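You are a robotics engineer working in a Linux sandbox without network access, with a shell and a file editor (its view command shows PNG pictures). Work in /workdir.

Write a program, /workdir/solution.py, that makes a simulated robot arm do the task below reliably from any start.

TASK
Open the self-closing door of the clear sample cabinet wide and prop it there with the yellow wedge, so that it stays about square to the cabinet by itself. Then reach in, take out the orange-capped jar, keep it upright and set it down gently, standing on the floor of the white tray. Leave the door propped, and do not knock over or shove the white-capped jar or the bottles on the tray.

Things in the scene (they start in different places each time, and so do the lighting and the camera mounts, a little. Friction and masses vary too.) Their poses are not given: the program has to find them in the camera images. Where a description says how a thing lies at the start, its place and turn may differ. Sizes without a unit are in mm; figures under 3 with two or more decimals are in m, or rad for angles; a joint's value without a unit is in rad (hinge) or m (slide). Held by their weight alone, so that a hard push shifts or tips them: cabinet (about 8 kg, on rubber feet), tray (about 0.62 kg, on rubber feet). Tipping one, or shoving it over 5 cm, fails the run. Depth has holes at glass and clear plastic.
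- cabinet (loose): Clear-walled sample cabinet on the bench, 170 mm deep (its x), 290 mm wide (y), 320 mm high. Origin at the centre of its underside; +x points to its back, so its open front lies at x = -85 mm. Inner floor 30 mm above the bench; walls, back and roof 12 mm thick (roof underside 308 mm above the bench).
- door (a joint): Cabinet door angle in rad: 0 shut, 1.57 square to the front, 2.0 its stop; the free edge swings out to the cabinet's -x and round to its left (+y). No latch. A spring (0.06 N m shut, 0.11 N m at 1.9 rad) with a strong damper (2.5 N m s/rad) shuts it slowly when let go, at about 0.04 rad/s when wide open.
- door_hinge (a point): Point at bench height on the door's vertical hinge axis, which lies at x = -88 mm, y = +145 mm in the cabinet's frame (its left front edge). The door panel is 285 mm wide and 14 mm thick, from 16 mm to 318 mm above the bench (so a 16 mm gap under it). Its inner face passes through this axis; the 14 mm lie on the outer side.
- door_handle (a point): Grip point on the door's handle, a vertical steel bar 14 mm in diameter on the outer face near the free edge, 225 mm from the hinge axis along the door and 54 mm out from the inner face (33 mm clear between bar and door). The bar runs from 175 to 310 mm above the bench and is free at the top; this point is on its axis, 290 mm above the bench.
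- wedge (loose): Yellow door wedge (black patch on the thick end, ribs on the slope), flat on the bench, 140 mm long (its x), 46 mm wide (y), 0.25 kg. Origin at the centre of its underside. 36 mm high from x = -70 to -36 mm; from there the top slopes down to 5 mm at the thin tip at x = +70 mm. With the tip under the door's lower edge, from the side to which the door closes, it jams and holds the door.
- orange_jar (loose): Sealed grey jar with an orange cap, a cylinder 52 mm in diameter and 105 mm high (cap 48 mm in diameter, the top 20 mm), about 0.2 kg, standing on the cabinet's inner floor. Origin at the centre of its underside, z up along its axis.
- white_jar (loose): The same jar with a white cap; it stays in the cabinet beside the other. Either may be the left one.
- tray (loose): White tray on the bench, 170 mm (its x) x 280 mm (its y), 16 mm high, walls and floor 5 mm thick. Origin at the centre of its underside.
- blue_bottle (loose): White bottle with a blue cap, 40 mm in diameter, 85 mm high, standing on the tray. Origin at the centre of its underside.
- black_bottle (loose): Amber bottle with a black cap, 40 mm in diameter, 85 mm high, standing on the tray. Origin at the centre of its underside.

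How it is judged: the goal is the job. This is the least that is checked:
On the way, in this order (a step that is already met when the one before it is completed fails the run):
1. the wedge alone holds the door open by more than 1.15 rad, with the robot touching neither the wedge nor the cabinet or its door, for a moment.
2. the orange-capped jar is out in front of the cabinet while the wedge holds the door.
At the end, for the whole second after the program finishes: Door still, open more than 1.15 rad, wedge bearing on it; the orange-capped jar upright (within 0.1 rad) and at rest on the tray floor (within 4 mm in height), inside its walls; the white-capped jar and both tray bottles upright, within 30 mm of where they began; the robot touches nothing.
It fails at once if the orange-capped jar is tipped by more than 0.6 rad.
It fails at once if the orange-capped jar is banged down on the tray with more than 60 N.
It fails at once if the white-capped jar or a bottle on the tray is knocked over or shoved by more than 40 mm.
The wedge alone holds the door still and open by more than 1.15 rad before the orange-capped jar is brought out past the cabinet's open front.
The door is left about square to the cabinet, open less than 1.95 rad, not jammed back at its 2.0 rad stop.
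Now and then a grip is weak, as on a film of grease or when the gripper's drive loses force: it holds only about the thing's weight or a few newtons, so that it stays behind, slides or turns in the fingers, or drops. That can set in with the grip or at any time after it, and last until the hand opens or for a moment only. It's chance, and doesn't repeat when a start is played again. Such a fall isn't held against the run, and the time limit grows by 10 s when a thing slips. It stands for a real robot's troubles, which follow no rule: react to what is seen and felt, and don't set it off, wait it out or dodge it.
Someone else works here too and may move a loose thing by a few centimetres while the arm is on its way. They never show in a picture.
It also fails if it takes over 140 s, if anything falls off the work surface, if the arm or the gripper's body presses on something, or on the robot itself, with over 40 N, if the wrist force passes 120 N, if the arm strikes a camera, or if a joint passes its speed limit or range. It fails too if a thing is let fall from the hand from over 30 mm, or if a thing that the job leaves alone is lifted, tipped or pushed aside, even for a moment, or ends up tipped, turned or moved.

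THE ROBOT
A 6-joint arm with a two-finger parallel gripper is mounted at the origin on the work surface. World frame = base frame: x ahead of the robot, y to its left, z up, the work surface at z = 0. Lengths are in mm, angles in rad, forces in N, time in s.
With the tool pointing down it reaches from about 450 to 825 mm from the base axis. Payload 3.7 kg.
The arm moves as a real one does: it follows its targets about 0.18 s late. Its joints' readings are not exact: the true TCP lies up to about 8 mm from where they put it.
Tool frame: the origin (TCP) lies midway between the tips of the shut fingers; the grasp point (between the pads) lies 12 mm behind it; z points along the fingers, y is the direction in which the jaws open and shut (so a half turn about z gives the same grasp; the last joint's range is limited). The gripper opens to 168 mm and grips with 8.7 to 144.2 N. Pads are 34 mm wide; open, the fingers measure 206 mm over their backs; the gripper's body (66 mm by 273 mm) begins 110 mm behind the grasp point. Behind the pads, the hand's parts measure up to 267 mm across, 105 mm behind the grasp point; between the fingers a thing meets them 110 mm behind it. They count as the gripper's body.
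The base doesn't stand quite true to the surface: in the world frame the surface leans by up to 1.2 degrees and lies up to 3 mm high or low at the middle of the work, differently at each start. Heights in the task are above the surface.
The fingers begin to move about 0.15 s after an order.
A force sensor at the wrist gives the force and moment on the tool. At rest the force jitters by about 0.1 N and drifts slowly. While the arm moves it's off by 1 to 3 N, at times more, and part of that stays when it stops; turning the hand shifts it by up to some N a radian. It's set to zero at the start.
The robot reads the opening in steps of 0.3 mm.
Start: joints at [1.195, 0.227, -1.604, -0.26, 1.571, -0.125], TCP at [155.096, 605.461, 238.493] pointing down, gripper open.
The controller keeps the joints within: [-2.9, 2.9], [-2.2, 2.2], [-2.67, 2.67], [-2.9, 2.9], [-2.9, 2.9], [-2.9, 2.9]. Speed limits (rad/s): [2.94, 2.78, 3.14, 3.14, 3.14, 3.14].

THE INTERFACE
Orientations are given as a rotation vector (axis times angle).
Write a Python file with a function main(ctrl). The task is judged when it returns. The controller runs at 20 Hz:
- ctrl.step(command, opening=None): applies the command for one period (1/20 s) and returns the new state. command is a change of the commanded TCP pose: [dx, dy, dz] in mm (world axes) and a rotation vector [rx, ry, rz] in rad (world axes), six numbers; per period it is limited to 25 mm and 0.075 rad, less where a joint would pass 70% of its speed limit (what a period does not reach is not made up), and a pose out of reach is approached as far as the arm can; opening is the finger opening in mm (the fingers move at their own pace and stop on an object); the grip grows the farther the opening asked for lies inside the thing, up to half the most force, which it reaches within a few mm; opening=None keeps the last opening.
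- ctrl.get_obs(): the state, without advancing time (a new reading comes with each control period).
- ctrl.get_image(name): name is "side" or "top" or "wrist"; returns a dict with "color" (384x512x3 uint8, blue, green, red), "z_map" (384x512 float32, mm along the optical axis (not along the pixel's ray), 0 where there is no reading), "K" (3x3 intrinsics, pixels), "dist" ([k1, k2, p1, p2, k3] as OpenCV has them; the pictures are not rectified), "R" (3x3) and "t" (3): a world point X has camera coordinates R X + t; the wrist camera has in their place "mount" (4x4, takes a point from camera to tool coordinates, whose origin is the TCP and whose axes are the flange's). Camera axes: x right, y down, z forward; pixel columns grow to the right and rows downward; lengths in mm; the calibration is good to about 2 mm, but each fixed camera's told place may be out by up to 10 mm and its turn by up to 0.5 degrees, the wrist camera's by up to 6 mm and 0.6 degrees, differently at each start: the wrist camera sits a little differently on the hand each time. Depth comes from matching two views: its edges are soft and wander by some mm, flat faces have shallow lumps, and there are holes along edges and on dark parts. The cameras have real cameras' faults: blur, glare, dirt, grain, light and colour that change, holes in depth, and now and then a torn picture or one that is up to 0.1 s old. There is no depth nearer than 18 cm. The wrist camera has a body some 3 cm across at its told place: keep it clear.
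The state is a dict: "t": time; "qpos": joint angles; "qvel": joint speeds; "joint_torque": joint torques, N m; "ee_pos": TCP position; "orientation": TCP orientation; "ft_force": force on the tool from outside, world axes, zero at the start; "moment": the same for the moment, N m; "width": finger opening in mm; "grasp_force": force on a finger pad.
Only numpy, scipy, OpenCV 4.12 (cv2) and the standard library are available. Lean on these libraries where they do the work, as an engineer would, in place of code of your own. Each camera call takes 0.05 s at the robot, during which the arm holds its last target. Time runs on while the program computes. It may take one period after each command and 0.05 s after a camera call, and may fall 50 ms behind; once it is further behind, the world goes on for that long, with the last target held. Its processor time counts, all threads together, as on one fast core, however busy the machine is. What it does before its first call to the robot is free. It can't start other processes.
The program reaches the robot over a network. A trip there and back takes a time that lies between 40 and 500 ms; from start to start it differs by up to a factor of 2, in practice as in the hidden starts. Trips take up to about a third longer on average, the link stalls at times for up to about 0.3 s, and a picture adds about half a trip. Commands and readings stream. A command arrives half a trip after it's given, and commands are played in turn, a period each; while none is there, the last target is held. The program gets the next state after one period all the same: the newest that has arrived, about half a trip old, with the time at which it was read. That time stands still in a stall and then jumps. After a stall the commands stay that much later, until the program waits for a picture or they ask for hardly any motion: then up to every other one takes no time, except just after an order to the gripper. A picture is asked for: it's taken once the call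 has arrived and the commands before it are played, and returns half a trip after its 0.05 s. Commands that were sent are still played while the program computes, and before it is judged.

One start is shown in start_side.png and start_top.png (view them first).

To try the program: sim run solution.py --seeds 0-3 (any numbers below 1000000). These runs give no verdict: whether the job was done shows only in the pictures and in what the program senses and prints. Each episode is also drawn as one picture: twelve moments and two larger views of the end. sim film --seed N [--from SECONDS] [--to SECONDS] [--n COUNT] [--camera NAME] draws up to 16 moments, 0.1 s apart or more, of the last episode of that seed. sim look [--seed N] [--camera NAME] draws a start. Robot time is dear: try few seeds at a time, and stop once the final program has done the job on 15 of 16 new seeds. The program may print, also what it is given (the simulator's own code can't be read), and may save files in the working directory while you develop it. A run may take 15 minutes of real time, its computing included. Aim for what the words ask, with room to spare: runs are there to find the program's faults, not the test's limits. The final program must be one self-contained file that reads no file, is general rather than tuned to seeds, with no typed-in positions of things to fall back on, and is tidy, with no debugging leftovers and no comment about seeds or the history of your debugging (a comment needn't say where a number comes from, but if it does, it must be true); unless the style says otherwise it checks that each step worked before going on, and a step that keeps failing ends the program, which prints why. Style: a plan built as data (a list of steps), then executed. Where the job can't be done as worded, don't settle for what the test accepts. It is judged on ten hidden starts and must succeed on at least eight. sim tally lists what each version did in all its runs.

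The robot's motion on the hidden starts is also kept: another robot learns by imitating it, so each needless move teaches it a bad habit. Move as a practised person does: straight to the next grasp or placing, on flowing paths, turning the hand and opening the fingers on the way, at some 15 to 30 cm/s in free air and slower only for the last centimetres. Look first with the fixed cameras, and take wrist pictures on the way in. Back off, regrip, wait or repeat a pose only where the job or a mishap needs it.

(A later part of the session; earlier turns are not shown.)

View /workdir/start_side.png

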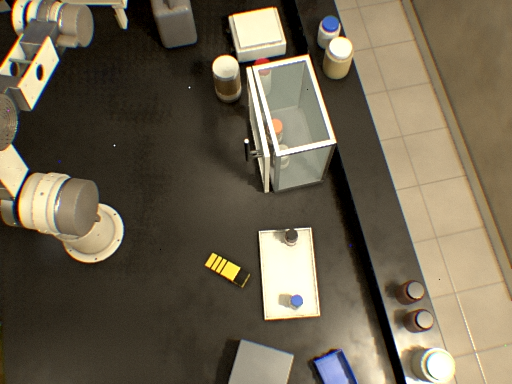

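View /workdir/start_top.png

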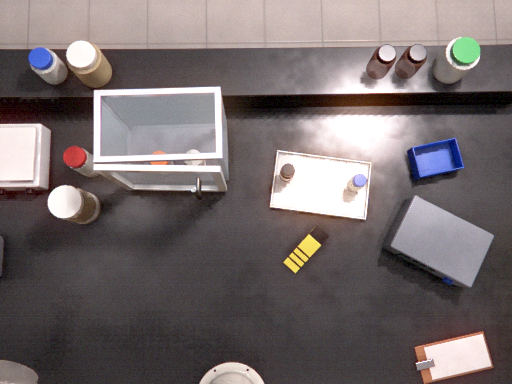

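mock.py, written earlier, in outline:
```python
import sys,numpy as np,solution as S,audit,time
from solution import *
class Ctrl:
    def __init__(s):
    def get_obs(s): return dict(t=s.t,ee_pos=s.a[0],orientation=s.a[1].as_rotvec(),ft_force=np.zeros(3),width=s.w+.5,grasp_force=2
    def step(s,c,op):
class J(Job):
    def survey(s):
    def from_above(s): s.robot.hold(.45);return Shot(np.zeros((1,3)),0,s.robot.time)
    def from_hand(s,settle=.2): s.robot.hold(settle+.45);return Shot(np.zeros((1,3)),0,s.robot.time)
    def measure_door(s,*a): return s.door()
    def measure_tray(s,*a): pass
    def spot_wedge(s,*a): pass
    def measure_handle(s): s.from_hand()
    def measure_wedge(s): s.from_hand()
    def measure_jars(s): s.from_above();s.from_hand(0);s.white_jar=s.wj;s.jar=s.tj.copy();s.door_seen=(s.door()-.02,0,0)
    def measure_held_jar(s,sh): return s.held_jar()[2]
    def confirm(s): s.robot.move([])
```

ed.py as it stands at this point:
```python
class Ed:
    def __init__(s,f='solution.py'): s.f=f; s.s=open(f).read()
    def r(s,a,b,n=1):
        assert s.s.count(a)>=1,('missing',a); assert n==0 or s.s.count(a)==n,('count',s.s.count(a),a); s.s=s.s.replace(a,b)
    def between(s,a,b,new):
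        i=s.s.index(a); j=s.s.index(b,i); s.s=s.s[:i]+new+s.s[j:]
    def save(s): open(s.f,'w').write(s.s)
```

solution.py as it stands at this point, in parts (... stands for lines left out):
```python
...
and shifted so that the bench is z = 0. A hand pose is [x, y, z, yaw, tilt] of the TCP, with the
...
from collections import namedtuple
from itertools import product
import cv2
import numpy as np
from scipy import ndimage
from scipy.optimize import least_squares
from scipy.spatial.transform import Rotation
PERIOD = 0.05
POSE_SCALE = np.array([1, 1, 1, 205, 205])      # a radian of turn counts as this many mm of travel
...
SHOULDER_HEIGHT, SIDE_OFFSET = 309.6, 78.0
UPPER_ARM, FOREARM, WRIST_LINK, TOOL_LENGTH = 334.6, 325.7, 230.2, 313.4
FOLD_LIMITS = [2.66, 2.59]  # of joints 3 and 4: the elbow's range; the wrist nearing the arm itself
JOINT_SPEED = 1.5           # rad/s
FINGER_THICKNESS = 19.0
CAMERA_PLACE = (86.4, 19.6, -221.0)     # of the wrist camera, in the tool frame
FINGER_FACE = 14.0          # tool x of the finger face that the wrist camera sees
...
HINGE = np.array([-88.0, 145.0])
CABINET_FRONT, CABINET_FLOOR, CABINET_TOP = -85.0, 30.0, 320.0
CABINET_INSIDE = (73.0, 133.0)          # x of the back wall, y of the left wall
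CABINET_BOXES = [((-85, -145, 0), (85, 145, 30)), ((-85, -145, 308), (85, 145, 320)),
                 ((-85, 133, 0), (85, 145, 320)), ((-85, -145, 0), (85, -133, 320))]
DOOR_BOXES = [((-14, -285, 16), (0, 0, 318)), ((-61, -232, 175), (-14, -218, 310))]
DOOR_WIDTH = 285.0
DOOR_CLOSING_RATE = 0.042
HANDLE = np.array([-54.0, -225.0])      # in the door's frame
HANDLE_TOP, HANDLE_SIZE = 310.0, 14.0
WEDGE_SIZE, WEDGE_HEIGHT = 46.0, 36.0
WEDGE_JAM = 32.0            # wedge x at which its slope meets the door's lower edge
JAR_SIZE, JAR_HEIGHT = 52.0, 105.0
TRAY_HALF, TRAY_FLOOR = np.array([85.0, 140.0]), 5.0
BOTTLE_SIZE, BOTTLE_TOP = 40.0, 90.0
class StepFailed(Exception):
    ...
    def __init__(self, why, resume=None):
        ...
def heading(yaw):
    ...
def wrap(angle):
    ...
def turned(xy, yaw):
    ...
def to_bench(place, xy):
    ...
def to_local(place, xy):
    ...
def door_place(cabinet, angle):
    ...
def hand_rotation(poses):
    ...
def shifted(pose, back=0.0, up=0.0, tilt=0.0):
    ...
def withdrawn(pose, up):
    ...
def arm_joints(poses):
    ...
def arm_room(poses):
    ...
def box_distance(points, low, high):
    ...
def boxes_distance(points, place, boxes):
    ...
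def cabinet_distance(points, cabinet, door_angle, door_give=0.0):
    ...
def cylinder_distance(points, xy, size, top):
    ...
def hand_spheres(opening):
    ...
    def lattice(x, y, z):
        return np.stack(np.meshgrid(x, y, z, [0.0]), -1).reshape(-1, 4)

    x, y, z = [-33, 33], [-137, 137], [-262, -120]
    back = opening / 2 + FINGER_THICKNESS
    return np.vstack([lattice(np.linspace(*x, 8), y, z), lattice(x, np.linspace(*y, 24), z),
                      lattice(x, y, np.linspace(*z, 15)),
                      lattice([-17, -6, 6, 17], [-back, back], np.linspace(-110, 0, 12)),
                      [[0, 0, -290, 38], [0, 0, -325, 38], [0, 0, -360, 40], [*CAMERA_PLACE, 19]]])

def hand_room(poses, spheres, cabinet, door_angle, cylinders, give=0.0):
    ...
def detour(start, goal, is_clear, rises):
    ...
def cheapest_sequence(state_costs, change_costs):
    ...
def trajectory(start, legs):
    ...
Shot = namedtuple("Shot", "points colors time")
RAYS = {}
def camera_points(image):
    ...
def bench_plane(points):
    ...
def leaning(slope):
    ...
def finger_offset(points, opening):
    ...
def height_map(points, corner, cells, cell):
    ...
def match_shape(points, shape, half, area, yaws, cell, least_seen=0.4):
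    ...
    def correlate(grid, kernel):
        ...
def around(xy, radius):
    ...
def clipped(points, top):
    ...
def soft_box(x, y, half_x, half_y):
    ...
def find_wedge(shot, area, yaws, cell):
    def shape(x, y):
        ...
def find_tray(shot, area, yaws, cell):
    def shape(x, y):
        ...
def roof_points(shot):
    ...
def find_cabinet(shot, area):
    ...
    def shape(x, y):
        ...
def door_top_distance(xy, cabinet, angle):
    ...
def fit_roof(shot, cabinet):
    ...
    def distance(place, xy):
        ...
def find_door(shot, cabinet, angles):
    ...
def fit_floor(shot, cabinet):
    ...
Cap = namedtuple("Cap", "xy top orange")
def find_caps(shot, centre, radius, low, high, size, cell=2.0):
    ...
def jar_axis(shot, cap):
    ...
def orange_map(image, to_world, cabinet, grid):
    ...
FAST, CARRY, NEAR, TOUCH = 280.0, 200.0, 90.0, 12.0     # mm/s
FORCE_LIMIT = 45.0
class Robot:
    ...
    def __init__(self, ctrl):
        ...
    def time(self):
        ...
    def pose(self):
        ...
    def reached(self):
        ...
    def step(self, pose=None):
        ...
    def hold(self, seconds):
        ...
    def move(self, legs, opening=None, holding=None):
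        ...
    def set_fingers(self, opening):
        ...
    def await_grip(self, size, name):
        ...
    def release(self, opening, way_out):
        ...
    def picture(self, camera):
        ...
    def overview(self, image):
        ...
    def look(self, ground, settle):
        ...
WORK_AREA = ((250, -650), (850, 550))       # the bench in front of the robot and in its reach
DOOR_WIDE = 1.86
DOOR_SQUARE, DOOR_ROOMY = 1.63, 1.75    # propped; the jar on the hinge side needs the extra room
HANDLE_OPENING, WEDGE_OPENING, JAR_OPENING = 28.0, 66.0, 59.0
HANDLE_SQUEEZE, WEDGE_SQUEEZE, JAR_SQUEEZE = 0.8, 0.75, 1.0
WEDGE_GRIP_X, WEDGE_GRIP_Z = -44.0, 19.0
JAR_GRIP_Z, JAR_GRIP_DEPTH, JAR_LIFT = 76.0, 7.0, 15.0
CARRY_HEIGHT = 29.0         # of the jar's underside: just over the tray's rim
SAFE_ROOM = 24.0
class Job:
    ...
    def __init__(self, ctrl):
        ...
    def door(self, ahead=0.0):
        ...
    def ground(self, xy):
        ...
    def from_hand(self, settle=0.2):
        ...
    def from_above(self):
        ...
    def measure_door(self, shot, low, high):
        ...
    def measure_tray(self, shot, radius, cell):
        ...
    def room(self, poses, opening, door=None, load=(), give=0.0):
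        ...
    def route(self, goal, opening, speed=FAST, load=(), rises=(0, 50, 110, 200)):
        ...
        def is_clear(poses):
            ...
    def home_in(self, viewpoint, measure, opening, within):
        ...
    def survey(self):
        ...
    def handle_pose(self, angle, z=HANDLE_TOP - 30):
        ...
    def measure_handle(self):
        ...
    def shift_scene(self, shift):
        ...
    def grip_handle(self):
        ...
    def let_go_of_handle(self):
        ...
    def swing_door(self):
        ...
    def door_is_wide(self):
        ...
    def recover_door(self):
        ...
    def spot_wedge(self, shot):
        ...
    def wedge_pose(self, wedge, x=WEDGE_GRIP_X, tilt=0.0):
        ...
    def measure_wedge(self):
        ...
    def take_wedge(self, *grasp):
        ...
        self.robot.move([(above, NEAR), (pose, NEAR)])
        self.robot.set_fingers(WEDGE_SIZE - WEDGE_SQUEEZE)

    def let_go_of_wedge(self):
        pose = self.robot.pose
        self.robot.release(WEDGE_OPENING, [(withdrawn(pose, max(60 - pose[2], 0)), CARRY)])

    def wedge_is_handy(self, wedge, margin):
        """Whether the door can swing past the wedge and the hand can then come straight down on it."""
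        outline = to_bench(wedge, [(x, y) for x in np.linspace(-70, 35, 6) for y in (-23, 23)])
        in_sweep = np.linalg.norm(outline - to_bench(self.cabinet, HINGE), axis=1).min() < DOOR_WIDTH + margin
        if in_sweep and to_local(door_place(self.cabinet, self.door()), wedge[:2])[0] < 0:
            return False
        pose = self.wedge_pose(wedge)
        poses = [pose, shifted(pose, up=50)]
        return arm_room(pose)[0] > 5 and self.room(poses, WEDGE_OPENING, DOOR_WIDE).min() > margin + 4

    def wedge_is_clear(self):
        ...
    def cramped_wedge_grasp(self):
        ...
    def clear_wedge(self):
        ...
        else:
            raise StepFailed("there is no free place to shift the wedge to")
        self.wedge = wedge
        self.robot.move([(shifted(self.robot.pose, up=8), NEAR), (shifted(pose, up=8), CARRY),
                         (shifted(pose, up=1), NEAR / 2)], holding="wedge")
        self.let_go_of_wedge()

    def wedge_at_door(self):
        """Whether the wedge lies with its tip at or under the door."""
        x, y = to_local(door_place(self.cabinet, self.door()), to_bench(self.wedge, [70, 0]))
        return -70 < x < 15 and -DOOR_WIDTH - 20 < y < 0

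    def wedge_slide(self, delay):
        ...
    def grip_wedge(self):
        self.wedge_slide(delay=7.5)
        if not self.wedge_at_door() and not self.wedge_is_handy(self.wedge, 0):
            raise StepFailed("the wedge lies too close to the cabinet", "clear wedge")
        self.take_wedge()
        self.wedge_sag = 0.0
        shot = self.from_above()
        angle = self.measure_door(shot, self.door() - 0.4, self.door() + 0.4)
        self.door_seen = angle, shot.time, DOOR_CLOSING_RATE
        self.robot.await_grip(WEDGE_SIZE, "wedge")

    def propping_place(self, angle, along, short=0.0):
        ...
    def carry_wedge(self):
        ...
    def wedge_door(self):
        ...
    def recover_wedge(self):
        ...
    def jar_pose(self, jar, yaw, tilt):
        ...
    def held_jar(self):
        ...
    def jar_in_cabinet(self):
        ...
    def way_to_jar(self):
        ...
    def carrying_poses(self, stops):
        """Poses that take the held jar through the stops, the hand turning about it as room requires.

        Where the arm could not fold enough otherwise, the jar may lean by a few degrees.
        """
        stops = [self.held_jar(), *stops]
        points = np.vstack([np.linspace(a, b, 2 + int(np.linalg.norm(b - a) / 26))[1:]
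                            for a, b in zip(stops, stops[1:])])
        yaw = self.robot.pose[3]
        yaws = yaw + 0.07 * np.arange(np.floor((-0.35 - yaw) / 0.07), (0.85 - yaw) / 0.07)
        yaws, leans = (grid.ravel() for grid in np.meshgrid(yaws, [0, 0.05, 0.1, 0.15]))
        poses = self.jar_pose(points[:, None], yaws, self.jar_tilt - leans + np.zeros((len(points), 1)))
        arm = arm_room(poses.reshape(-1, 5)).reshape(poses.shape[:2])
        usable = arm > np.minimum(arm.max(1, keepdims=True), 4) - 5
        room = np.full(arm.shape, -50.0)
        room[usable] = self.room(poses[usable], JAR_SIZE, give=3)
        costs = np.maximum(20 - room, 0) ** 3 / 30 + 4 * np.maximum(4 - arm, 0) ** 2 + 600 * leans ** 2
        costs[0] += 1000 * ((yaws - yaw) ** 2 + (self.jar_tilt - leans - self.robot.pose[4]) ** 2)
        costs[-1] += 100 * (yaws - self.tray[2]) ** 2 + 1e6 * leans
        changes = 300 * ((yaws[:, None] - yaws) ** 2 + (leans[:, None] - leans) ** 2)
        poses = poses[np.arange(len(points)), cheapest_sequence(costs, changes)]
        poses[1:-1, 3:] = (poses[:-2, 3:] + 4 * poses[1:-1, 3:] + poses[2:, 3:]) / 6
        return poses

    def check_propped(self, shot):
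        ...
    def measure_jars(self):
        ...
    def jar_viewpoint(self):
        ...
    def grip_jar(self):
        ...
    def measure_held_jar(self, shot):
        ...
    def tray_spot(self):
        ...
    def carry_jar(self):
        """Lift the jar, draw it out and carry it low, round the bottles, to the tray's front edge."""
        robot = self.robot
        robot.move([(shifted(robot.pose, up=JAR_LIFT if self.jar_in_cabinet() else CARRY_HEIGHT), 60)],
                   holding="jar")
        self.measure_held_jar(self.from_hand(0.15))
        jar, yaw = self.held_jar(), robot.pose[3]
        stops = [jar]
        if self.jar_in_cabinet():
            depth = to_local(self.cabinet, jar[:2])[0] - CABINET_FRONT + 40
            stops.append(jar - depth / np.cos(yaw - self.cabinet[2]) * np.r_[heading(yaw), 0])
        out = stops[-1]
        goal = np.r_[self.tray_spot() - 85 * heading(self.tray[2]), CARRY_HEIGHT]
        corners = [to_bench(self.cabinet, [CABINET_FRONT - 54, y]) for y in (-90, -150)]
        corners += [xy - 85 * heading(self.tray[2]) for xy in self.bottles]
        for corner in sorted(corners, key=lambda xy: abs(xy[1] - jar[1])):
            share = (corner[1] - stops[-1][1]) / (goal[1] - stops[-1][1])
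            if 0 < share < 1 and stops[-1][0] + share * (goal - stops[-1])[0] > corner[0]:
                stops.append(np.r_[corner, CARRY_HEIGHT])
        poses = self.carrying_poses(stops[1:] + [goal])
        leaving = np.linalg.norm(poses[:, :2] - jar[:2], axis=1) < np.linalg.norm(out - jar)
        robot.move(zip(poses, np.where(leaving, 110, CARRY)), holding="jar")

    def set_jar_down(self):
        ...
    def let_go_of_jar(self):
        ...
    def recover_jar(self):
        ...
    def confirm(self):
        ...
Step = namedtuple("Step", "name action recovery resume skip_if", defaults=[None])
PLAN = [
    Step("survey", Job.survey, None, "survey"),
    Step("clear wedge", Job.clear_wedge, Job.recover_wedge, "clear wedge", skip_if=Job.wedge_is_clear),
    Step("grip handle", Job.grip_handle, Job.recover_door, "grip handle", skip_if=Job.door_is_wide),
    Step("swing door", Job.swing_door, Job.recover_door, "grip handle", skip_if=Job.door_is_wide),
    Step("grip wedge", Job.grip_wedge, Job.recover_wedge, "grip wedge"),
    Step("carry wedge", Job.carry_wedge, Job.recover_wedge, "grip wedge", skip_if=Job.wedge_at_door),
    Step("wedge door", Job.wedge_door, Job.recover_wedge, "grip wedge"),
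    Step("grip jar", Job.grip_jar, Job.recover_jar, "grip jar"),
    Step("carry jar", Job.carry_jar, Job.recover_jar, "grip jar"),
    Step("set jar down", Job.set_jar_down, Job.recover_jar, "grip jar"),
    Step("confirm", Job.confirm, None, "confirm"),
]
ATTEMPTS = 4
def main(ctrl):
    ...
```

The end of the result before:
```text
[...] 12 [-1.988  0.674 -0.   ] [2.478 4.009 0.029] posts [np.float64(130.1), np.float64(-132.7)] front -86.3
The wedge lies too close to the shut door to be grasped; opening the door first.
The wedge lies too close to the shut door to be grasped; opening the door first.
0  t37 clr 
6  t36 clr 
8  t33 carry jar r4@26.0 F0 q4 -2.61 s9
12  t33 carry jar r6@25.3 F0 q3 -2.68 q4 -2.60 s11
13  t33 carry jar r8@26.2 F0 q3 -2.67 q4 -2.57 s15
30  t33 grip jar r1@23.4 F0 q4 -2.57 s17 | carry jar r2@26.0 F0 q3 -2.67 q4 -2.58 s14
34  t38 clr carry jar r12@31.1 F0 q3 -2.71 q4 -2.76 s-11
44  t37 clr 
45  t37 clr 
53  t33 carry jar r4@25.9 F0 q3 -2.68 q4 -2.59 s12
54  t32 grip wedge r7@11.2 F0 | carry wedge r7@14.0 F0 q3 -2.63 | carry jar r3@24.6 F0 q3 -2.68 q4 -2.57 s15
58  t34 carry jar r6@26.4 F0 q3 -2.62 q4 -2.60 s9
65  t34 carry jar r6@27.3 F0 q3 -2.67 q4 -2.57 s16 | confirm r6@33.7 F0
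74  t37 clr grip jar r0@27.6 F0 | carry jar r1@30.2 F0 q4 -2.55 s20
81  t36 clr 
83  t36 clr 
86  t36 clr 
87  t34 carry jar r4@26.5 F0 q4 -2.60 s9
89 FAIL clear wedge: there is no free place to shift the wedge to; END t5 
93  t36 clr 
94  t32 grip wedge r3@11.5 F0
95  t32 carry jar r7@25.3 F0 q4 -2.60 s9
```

```bash
cd /workdir; cat > t7.py <<'E'
from mock import *
import mock
o=Job.carrying_poses
def cp(s,st):
    t=time.process_time();p=o(s,st);print('cpu',time.process_time()-t,s.tray,np.ravel(s.bottles));print(np.c_[p,arm_joints(p)[0][:,2:],arm_room(p),s.room(p,52)]);return p
if sys.argv[2]=='c':Job.carrying_poses=cp
r=Job.route
def rt(s,g,*a,**k):
    t=time.process_time();l=r(s,g,*a,**k);print('route %.2f'%(time.process_time()-t),s.robot.way_out and s.robot.way_out[-1][0],l[0],l[1][0],g,s.room(g,66));return l
Job.route=rt
print(run(int(sys.argv[1])))
E
export OMP_NUM_THREADS=1; python3 t7.py 34 c; python3 t7.py 94 r; python3 t7.py 54 r;python3 t7.py 89 r
```

```text
route 0.19 [] (array([421.06,  -1.51, 106.15,   0.69,   0.08]), 280.0) [536.41 -70.34  62.2    0.54   0.1 ] [536.41 -70.34  62.2    0.54   0.1 ] [34.9]
route 0.14 [476.68 -70.18  60.     0.54   0.1 ] (array([483.82,  24.8 , 336.25,   0.73,   0.08]), 280.0) [505.22 109.74 365.     1.5    0.  ] [505.22 109.74 365.     1.5    0.  ] [45.28]
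route 0.17 [361.09 345.86 350.    -0.36  -0.  ] (array([419.8 ,  50.3 , 209.5 ,   0.09,   0.  ]), 280.0) [518.52 -45.25  69.     0.54   0.  ] [518.52 -45.25  69.     0.54   0.  ] [36.81]
route 0.02 [518.52 -45.25  43.     0.54   0.  ] (array([427.7 ,  72.72,  38.  ,  -0.51,   0.  ]), 200.0) [376.88 190.7   33.    -1.55   0.  ] [376.88 190.7   33.    -1.55   0.  ] [52.76]
route 0.12 [366.17 280.39  60.    -1.7    0.  ] (array([429.76,  68.  ,  90.15,  -0.98,   0.31]), 280.0) [533.34 155.62 120.3   -0.27   0.62] [533.34 155.62 120.3   -0.27   0.62] [17.98]
cpu 0.22449184399999988 [ 616.63 -253.55    0.15] [ 638.76 -160.61  672.07 -339.45]
[[ 613.71  129.81  116.22   -0.29    0.82   -2.22   -2.34    1.17   36.78   12.05]
 [ 592.85  135.96  116.22   -0.29    0.82   -2.27   -2.39    1.15   30.28   11.97]
 [ 571.98  142.12  116.22   -0.28    0.82   -2.33   -2.44    1.14   22.06   13.01]
 [ 551.21  148.62  116.22   -0.23    0.81   -2.39   -2.52    1.17   10.74   21.45]
 [ 530.11  154.83  115.97   -0.23    0.78   -2.45   -2.5     1.17   13.73   18.16]
 [ 524.09  135.73  110.64   -0.29    0.77   -2.48   -2.51    1.14   12.54   27.29]
 [ 518.05  116.63  105.31   -0.35    0.76   -2.5    -2.51    1.13   11.57   37.15]
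 [ 511.87   97.95   99.74   -0.36    0.73   -2.53   -2.53    1.17    9.72   50.29]
 [ 510.54   78.     99.74   -0.36    0.71   -2.56   -2.55    1.21    5.69   51.8 ]
 [ 508.95   58.14   99.51   -0.36    0.68   -2.59   -2.53    1.26    8.58   47.73]
 [ 507.61   38.18   99.51   -0.16    0.67   -2.62   -2.71    1.49  -17.38   41.17]
 [ 508.09   17.11   99.51    0.63    0.69   -2.71   -2.05    2.18   -6.82   53.85]
 [ 510.06   -8.3    99.97    0.83    0.76   -2.64   -1.52    2.33    3.48   70.81]
 [ 511.85  -33.92  100.22    0.82    0.81   -2.62   -1.43    2.38    6.73   79.4 ]
 [ 513.73  -59.97  100.22    0.76    0.82   -2.61   -1.47    2.39    7.64   90.09]
 [ 515.6   -86.04  100.22    0.69    0.82   -2.6    -1.54    2.39    8.33   80.96]
 [ 517.44 -112.13  100.22    0.62    0.82   -2.59   -1.61    2.38    9.8    71.35]
 [ 519.26 -138.23  100.22    0.55    0.82   -2.58   -1.68    2.38   12.06   70.3 ]
 [ 521.06 -164.35  100.22    0.48    0.82   -2.56   -1.75    2.37   15.14   77.94]
 [ 522.84 -190.47  100.22    0.41    0.82   -2.53   -1.82    2.36   19.04   92.45]
 [ 524.6  -216.61  100.22    0.34    0.82   -2.5    -1.88    2.35   23.73  101.34]
 [ 526.33 -242.75  100.22    0.28    0.82   -2.46   -1.91    2.34   29.4   101.95]
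 [ 527.96 -268.56  100.22    0.27    0.82   -2.42   -1.84    2.34   36.59  107.07]]
cpu 0.05369143100000029 [ 616.63 -253.55    0.15] [ 638.76 -160.61  672.07 -339.45]
[[ 542.78 -266.28  100.22    0.27    0.82   -2.38   -1.85    2.33   42.46   93.77]
 [ 557.61 -264.    100.22    0.27    0.82   -2.34   -1.87    2.32   48.5    80.97]
 [ 575.73 -261.22   97.56    0.27    0.82   -2.28   -1.88    2.31   56.48   65.47]
 [ 593.85 -258.44   94.89    0.27    0.82   -2.23   -1.89    2.3    64.69   51.42]
 [ 611.97 -255.66   92.22    0.27    0.82   -2.17   -1.9     2.28   73.1    38.83]]
34  t38 clr carry jar r12@31.1 F0 q3 -2.71 q4 -2.76 s-11
      cab [652.25 180.07  -0.07] wedge [540.72 -67.77   3.68] jars [-18.87 -56.36 -39.09  33.1 ]
The wedge lies too close to the shut door to be grasped; opening the door first.
route 0.07 [] (array([342.48, 340.37, 301.5 ,   1.47,  -0.  ]), 280.0) [529.95  75.74 365.     1.63   0.  ] [529.95  75.74 365.     1.63   0.  ] [45.28]
route 0.45 [357.58 292.11 350.    -0.23  -0.  ] (array([ 417.79, -114.94,  139.25,   -0.61,    0.  ]), 280.0) [ 557.86 -117.28   69.     -0.7     0.  ] [ 557.86 -117.28   69.     -0.7     0.  ] [7.09]
route 0.10 [ 557.86 -117.28   43.     -0.7     0.  ] (array([ 456.23, -139.7 ,   38.  ,   -1.06,    0.  ]), 200.0) [394.61 137.87  33.    -1.41   0.  ] [394.61 137.87  33.    -1.41   0.  ] [50.63]
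route 0.18 [370.77 227.77  60.    -1.57   0.  ] (array([461.56,  24.53,  90.15,  -0.86,   0.31]), 280.0) [552.35 121.28 120.3   -0.14   0.62] [552.35 121.28 120.3   -0.14   0.62] [21.44]
94  t32 grip wedge r3@11.5 F0
      cab [667.1  163.8    0.06] wedge [524.2  -88.94   2.44] jars [-29.18 -55.87 -30.16  32.77]
The wedge lies too close to the shut door to be grasped; opening the door first.
route 0.06 [] (array([315.57, 326.04, 301.5 ,   1.39,  -0.  ]), 280.0) [516.14  47.09 365.     1.46   0.  ] [516.14  47.09 365.     1.46   0.  ] [45.28]
route 0.22 [382.14 289.1  350.    -0.4   -0.  ] (array([402.08, -79.78, 139.25,  -0.65,   0.  ]), 280.0) [ 475.4  -136.07   69.     -0.72    0.  ] [ 475.4  -136.07   69.     -0.72    0.  ] [7.12]
route 0.04 [ 475.4  -136.07   43.     -0.72    0.  ] (array([404.38, -68.7 ,  40.5 ,  -0.89,   0.  ]), 200.0) [391.33 133.41  33.    -1.59   0.  ] [391.33 133.41  33.    -1.59   0.  ] [52.76]
route 0.08 [381.   248.9   60.    -1.86   0.  ] (array([465.84,  41.24,  90.15,  -0.84,   0.31]), 280.0) [550.68 133.58 120.3    0.17   0.62] [550.68 133.58 120.3    0.17   0.62] [34.47]
54  t32 grip wedge r7@11.2 F0 | carry wedge r7@14.0 F0 q3 -2.63 | carry jar r3@24.6 F0 q3 -2.68 q4 -2.57 s15
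      cab [666.01 111.12  -0.11] wedge [ 442.28 -107.1     2.42] jars [-22.77  33.09 -21.41 -50.39]
route 0.07 [] (array([479.48, 182.51, 109.56,  -0.08,   0.4 ]), 280.0) [507.63 -24.99  66.75  -0.43   0.5 ] [507.63 -24.99  66.75  -0.43   0.5 ] [18.83]
89 FAIL clear wedge: there is no free place to shift the wedge to; END t5 
      cab [688.27 160.14   0.06] wedge [532.48 -36.35   2.71] jars [-23.28 -54.7  -19.01  31.21]
```

```bash
cd /workdir; python3 - <<'E'
from ed import Ed
e=Ed()
e.r("np.linspace(-110, 0, 12)),\n","np.linspace(-110, 0, 12)),\n                      lattice([-17, 17], [-opening / 2, opening / 2], [0]),\n")
e.r("CABINET_FRONT - 54, y]","CABINET_FRONT - 48, y]")
e.r("[0, 0.05, 0.1, 0.15]))","[0, 0.05, 0.1, 0.15, 0.21]))")
e.r("usable = arm > np.minimum(arm.max(1, keepdims=True), 4) - 5","usable = (arm > np.minimum(arm.max(1, keepdims=True), 4) - 12) & ((leans == 0) | (np.roll(arm, count, 1) < 4))")
e.r("        yaws, leans = (grid","        count = len(yaws)\n        yaws, leans = (grid")
e.r("        room = np.full(arm.shape, -50.0)","        room = np.full(arm.shape, -80.0)")
e.r("        poses = poses[np.arange(len(points))","        changes += 1e6 * (np.abs(yaws[:, None] - yaws) > 0.15)\n        poses = poses[np.arange(len(points))")
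e.r("costs[0] += 1000 *","costs[0] += 3000 *")
e.between("    def wedge_is_handy(","    def wedge_at_door",'''    def wedge_in_sweep(self, wedge, margin):
        """Whether the door would meet the wedge on its way open."""
        outline = to_bench(wedge, [(x, y) for x in np.linspace(-70, 35, 6) for y in (-23, 23)])
        near = np.linalg.norm(outline - to_bench(self.cabinet, HINGE), axis=1).min() < DOOR_WIDTH + margin
        return near and to_local(door_place(self.cabinet, self.door()), wedge[:2])[0] < 0

    def wedge_is_handy(self, wedge, margin):
        """Whether the hand can come straight down on the wedge once the door is open."""
        pose = self.wedge_pose(wedge)
        room = self.room([pose, withdrawn(pose, 50)], WEDGE_OPENING, DOOR_WIDE).min()
        return room > margin and arm_room(pose)[0] > 5

    def wedge_is_clear(self):
        return self.wedge_is_handy(self.wedge, 17) and not self.wedge_in_sweep(self.wedge, 5)

    def wedge_shift(self):
        """A grasp on the wedge that keeps clear of cabinet and handle, and the least shift to a good place."""
        grasps = [(x, tilt) for tilt in np.arange(0, 0.61, 0.1) for x in (-40, -20, 0)]
        poses = np.array([self.wedge_pose(self.wedge, *grasp) for grasp in grasps])
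        room = np.min([np.minimum(self.room(way, WEDGE_OPENING), 4 * arm_room(way))
                       for way in (poses, [withdrawn(pose, 50) for pose in poses])], 0)
        best = np.minimum(room, 30).argmax()
        if room[best] < 20:
            return None
        things = self.bench.points[(self.bench.points[:, 2] > 45) & (self.bench.points[:, 2] < 300), :2][::9]
        for shift in sorted(product(range(-120, 41, 20), range(-240, 1, 20), [0]), key=np.linalg.norm):
            wedge = self.wedge + shift
            outline = to_bench(wedge, [(x, y) for x in (-70, 0, 70) for y in (-40, 40)])
            pose = self.wedge_pose(wedge, *grasps[best])
            if (not self.wedge_in_sweep(wedge, 25)
                    and (np.abs(to_local(self.tray, outline)) > TRAY_HALF + 20).any(1).all()
                    and (np.abs(to_local(wedge, things)) > [95, 65]).any(1).all()
                    and arm_room([pose, withdrawn(pose, 45)]).min() > 3 and self.wedge_is_handy(wedge, 35)
                    and self.room(np.linspace(poses[best], pose, 4), WEDGE_SIZE).min() > 15):
                return grasps[best], wedge
        return None

    def clear_wedge(self):
        """Shift the wedge to the nearest handy bit of empty bench."""
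        robot = self.robot
        shift = self.wedge_shift()
        if shift is None:
            if self.door() > 1.0:
                raise StepFailed("the hand cannot get at the wedge")
            print("The wedge lies too close to the shut door to be shifted; opening the door first.")
            return
        grasp, place = shift
        self.take_wedge(*grasp)
        robot.await_grip(WEDGE_SIZE, "wedge")
        self.wedge = np.r_[place[:2], self.wedge[2]]
        pose = self.wedge_pose(self.wedge, *grasp)
        robot.move([(shifted(robot.pose, up=8), NEAR), (shifted(pose, up=8), CARRY), (shifted(pose, up=1), NEAR / 2)],
                   holding="wedge")
        self.let_go_of_wedge()

''')
e.r("not self.wedge_is_handy(self.wedge, 0)","not self.wedge_is_handy(self.wedge, 12)")
e.save()
E
export OMP_NUM_THREADS=1; python3 mock.py 0 140 | grep -v "^ *cab";python3 t7.py 34 c | tail -32
```

```text
The wedge lies too close to the shut door to be shifted; opening the door first.
The wedge lies too close to the shut door to be shifted; opening the door first.
The wedge lies too close to the shut door to be shifted; opening the door first.
0  t37 clr 
6  t36 clr 
13  t33 carry jar r8@26.2 F0 q3 -2.67 q4 -2.57 s15
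20  t32 carry jar r13@25.8 F0 q3 -2.62 q4 -2.60 s9
29  t39 clr 
30  t33 grip jar r1@23.4 F0 q4 -2.57 s17
34  t37 clr 
44  t37 clr 
45  t37 clr 
53  t33 carry jar r4@25.9 F0 q3 -2.67 q4 -2.61 s7
54 FAIL grip wedge: the wedge lies too close to the cabinet; FAIL clear wedge: the hand cannot get at the wedge; END t8 
65  t34 confirm r6@33.4 F0
74  t37 clr grip jar r0@27.9 F0 | carry jar r1@30.5 F0 q4 -2.55 s20
77  t32 carry jar r4@24.6 F0 q3 -2.61 q4 -2.60 s9
81  t36 clr 
83  t36 clr 
85  t32 carry jar r13@26.1 F0 q3 -2.63 q4 -2.61 s9
86  t36 clr 
89 FAIL grip wedge: the wedge lies too close to the cabinet;  t45 clr 
93  t35 clr 
94 FAIL grip wedge: the wedge lies too close to the cabinet; FAIL clear wedge: the hand cannot get at the wedge; END t8 
101  t37 clr 
112  t37 clr 
113  t33 carry jar r13@26.3 F0 q3 -2.63 q4 -2.61 s8
122  t37 clr 
132  t37 clr 
route 0.16 [366.17 280.39  60.    -1.7    0.  ] (array([429.76,  68.  ,  90.15,  -0.98,   0.31]), 280.0) [533.34 155.62 120.3   -0.27   0.62] [533.34 155.62 120.3   -0.27   0.62] [17.98]
cpu 0.1668712699999999 [ 616.63 -253.55    0.15] [ 638.76 -160.61  672.07 -339.45]
[[ 613.71  129.81  116.22   -0.29    0.82   -2.22   -2.34    1.17   36.78   12.05]
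 [ 592.85  135.96  116.22   -0.29    0.82   -2.27   -2.39    1.15   30.28   11.97]
 [ 571.98  142.12  116.22   -0.28    0.82   -2.33   -2.44    1.14   22.06   13.01]
 [ 551.21  148.62  116.22   -0.23    0.81   -2.39   -2.52    1.17   10.74   21.45]
 [ 530.11  154.83  115.97   -0.23    0.78   -2.45   -2.5     1.17   13.73   18.16]
 [ 526.09  135.59  110.64   -0.29    0.77   -2.47   -2.5     1.15   13.42   27.21]
 [ 522.04  116.37  105.31   -0.35    0.76   -2.49   -2.5     1.13   13.4    36.99]
 [ 517.86   97.55   99.74   -0.36    0.73   -2.52   -2.5     1.17   12.77   41.02]
 [ 516.52   77.6    99.74   -0.36    0.71   -2.54   -2.53    1.21    9.04   38.68]
 [ 514.94   57.74   99.51   -0.36    0.68   -2.57   -2.51    1.27   12.19   32.96]
 [ 513.6    37.78   99.51   -0.35    0.66   -2.59   -2.52    1.32   10.01   23.97]
 [ 514.5    12.39   99.26   -0.29    0.62   -2.62   -2.49    1.43    6.26   17.92]
 [ 515.69  -13.1    99.26   -0.22    0.61   -2.63   -2.51    1.54    4.3    22.97]
 [ 516.87  -38.6    99.26   -0.15    0.61   -2.64   -2.52    1.64    3.29   42.48]
 [ 518.02  -64.09   99.26   -0.07    0.62   -2.64   -2.51    1.75    3.     65.34]
 [ 519.49  -89.27   99.51    0.05    0.67   -2.63   -2.53    1.92    4.07   89.  ]
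 [ 520.85 -114.71   99.74    0.12    0.72   -2.62   -2.52    2.05    6.67   82.51]
 [ 522.23 -140.44   99.97    0.13    0.77   -2.59   -2.54    2.13    8.15   83.94]
 [ 523.6  -166.18  100.22    0.13    0.81   -2.55   -2.53    2.19    9.62   87.41]
 [ 524.73 -191.95  100.22    0.13    0.82   -2.53   -2.44    2.23   19.95   89.  ]
 [ 525.85 -217.72  100.22    0.13    0.82   -2.5    -2.33    2.25   24.07   90.81]
 [ 526.98 -243.49  100.22    0.13    0.82   -2.47   -2.23    2.27   29.12   95.17]
 [ 528.1  -269.26  100.22    0.13    0.82   -2.43   -2.13    2.28   35.04  104.79]]
cpu 0.01465258700000005 [ 616.63 -253.55    0.15] [ 638.76 -160.61  672.07 -339.45]
[[ 542.93 -266.98  100.22    0.13    0.82   -2.39   -2.13    2.27   41.23   91.4 ]
 [ 557.75 -264.71  100.22    0.13    0.82   -2.34   -2.13    2.25   47.49   78.5 ]
 [ 575.87 -261.92   97.56    0.13    0.82   -2.29   -2.12    2.23   55.78   62.85]
 [ 594.   -259.14   94.89    0.13    0.82   -2.23   -2.12    2.22   64.19   48.64]
 [ 612.12 -256.36   92.22    0.13    0.82   -2.18   -2.11    2.2    72.64   36.95]]
34  t37 clr
```

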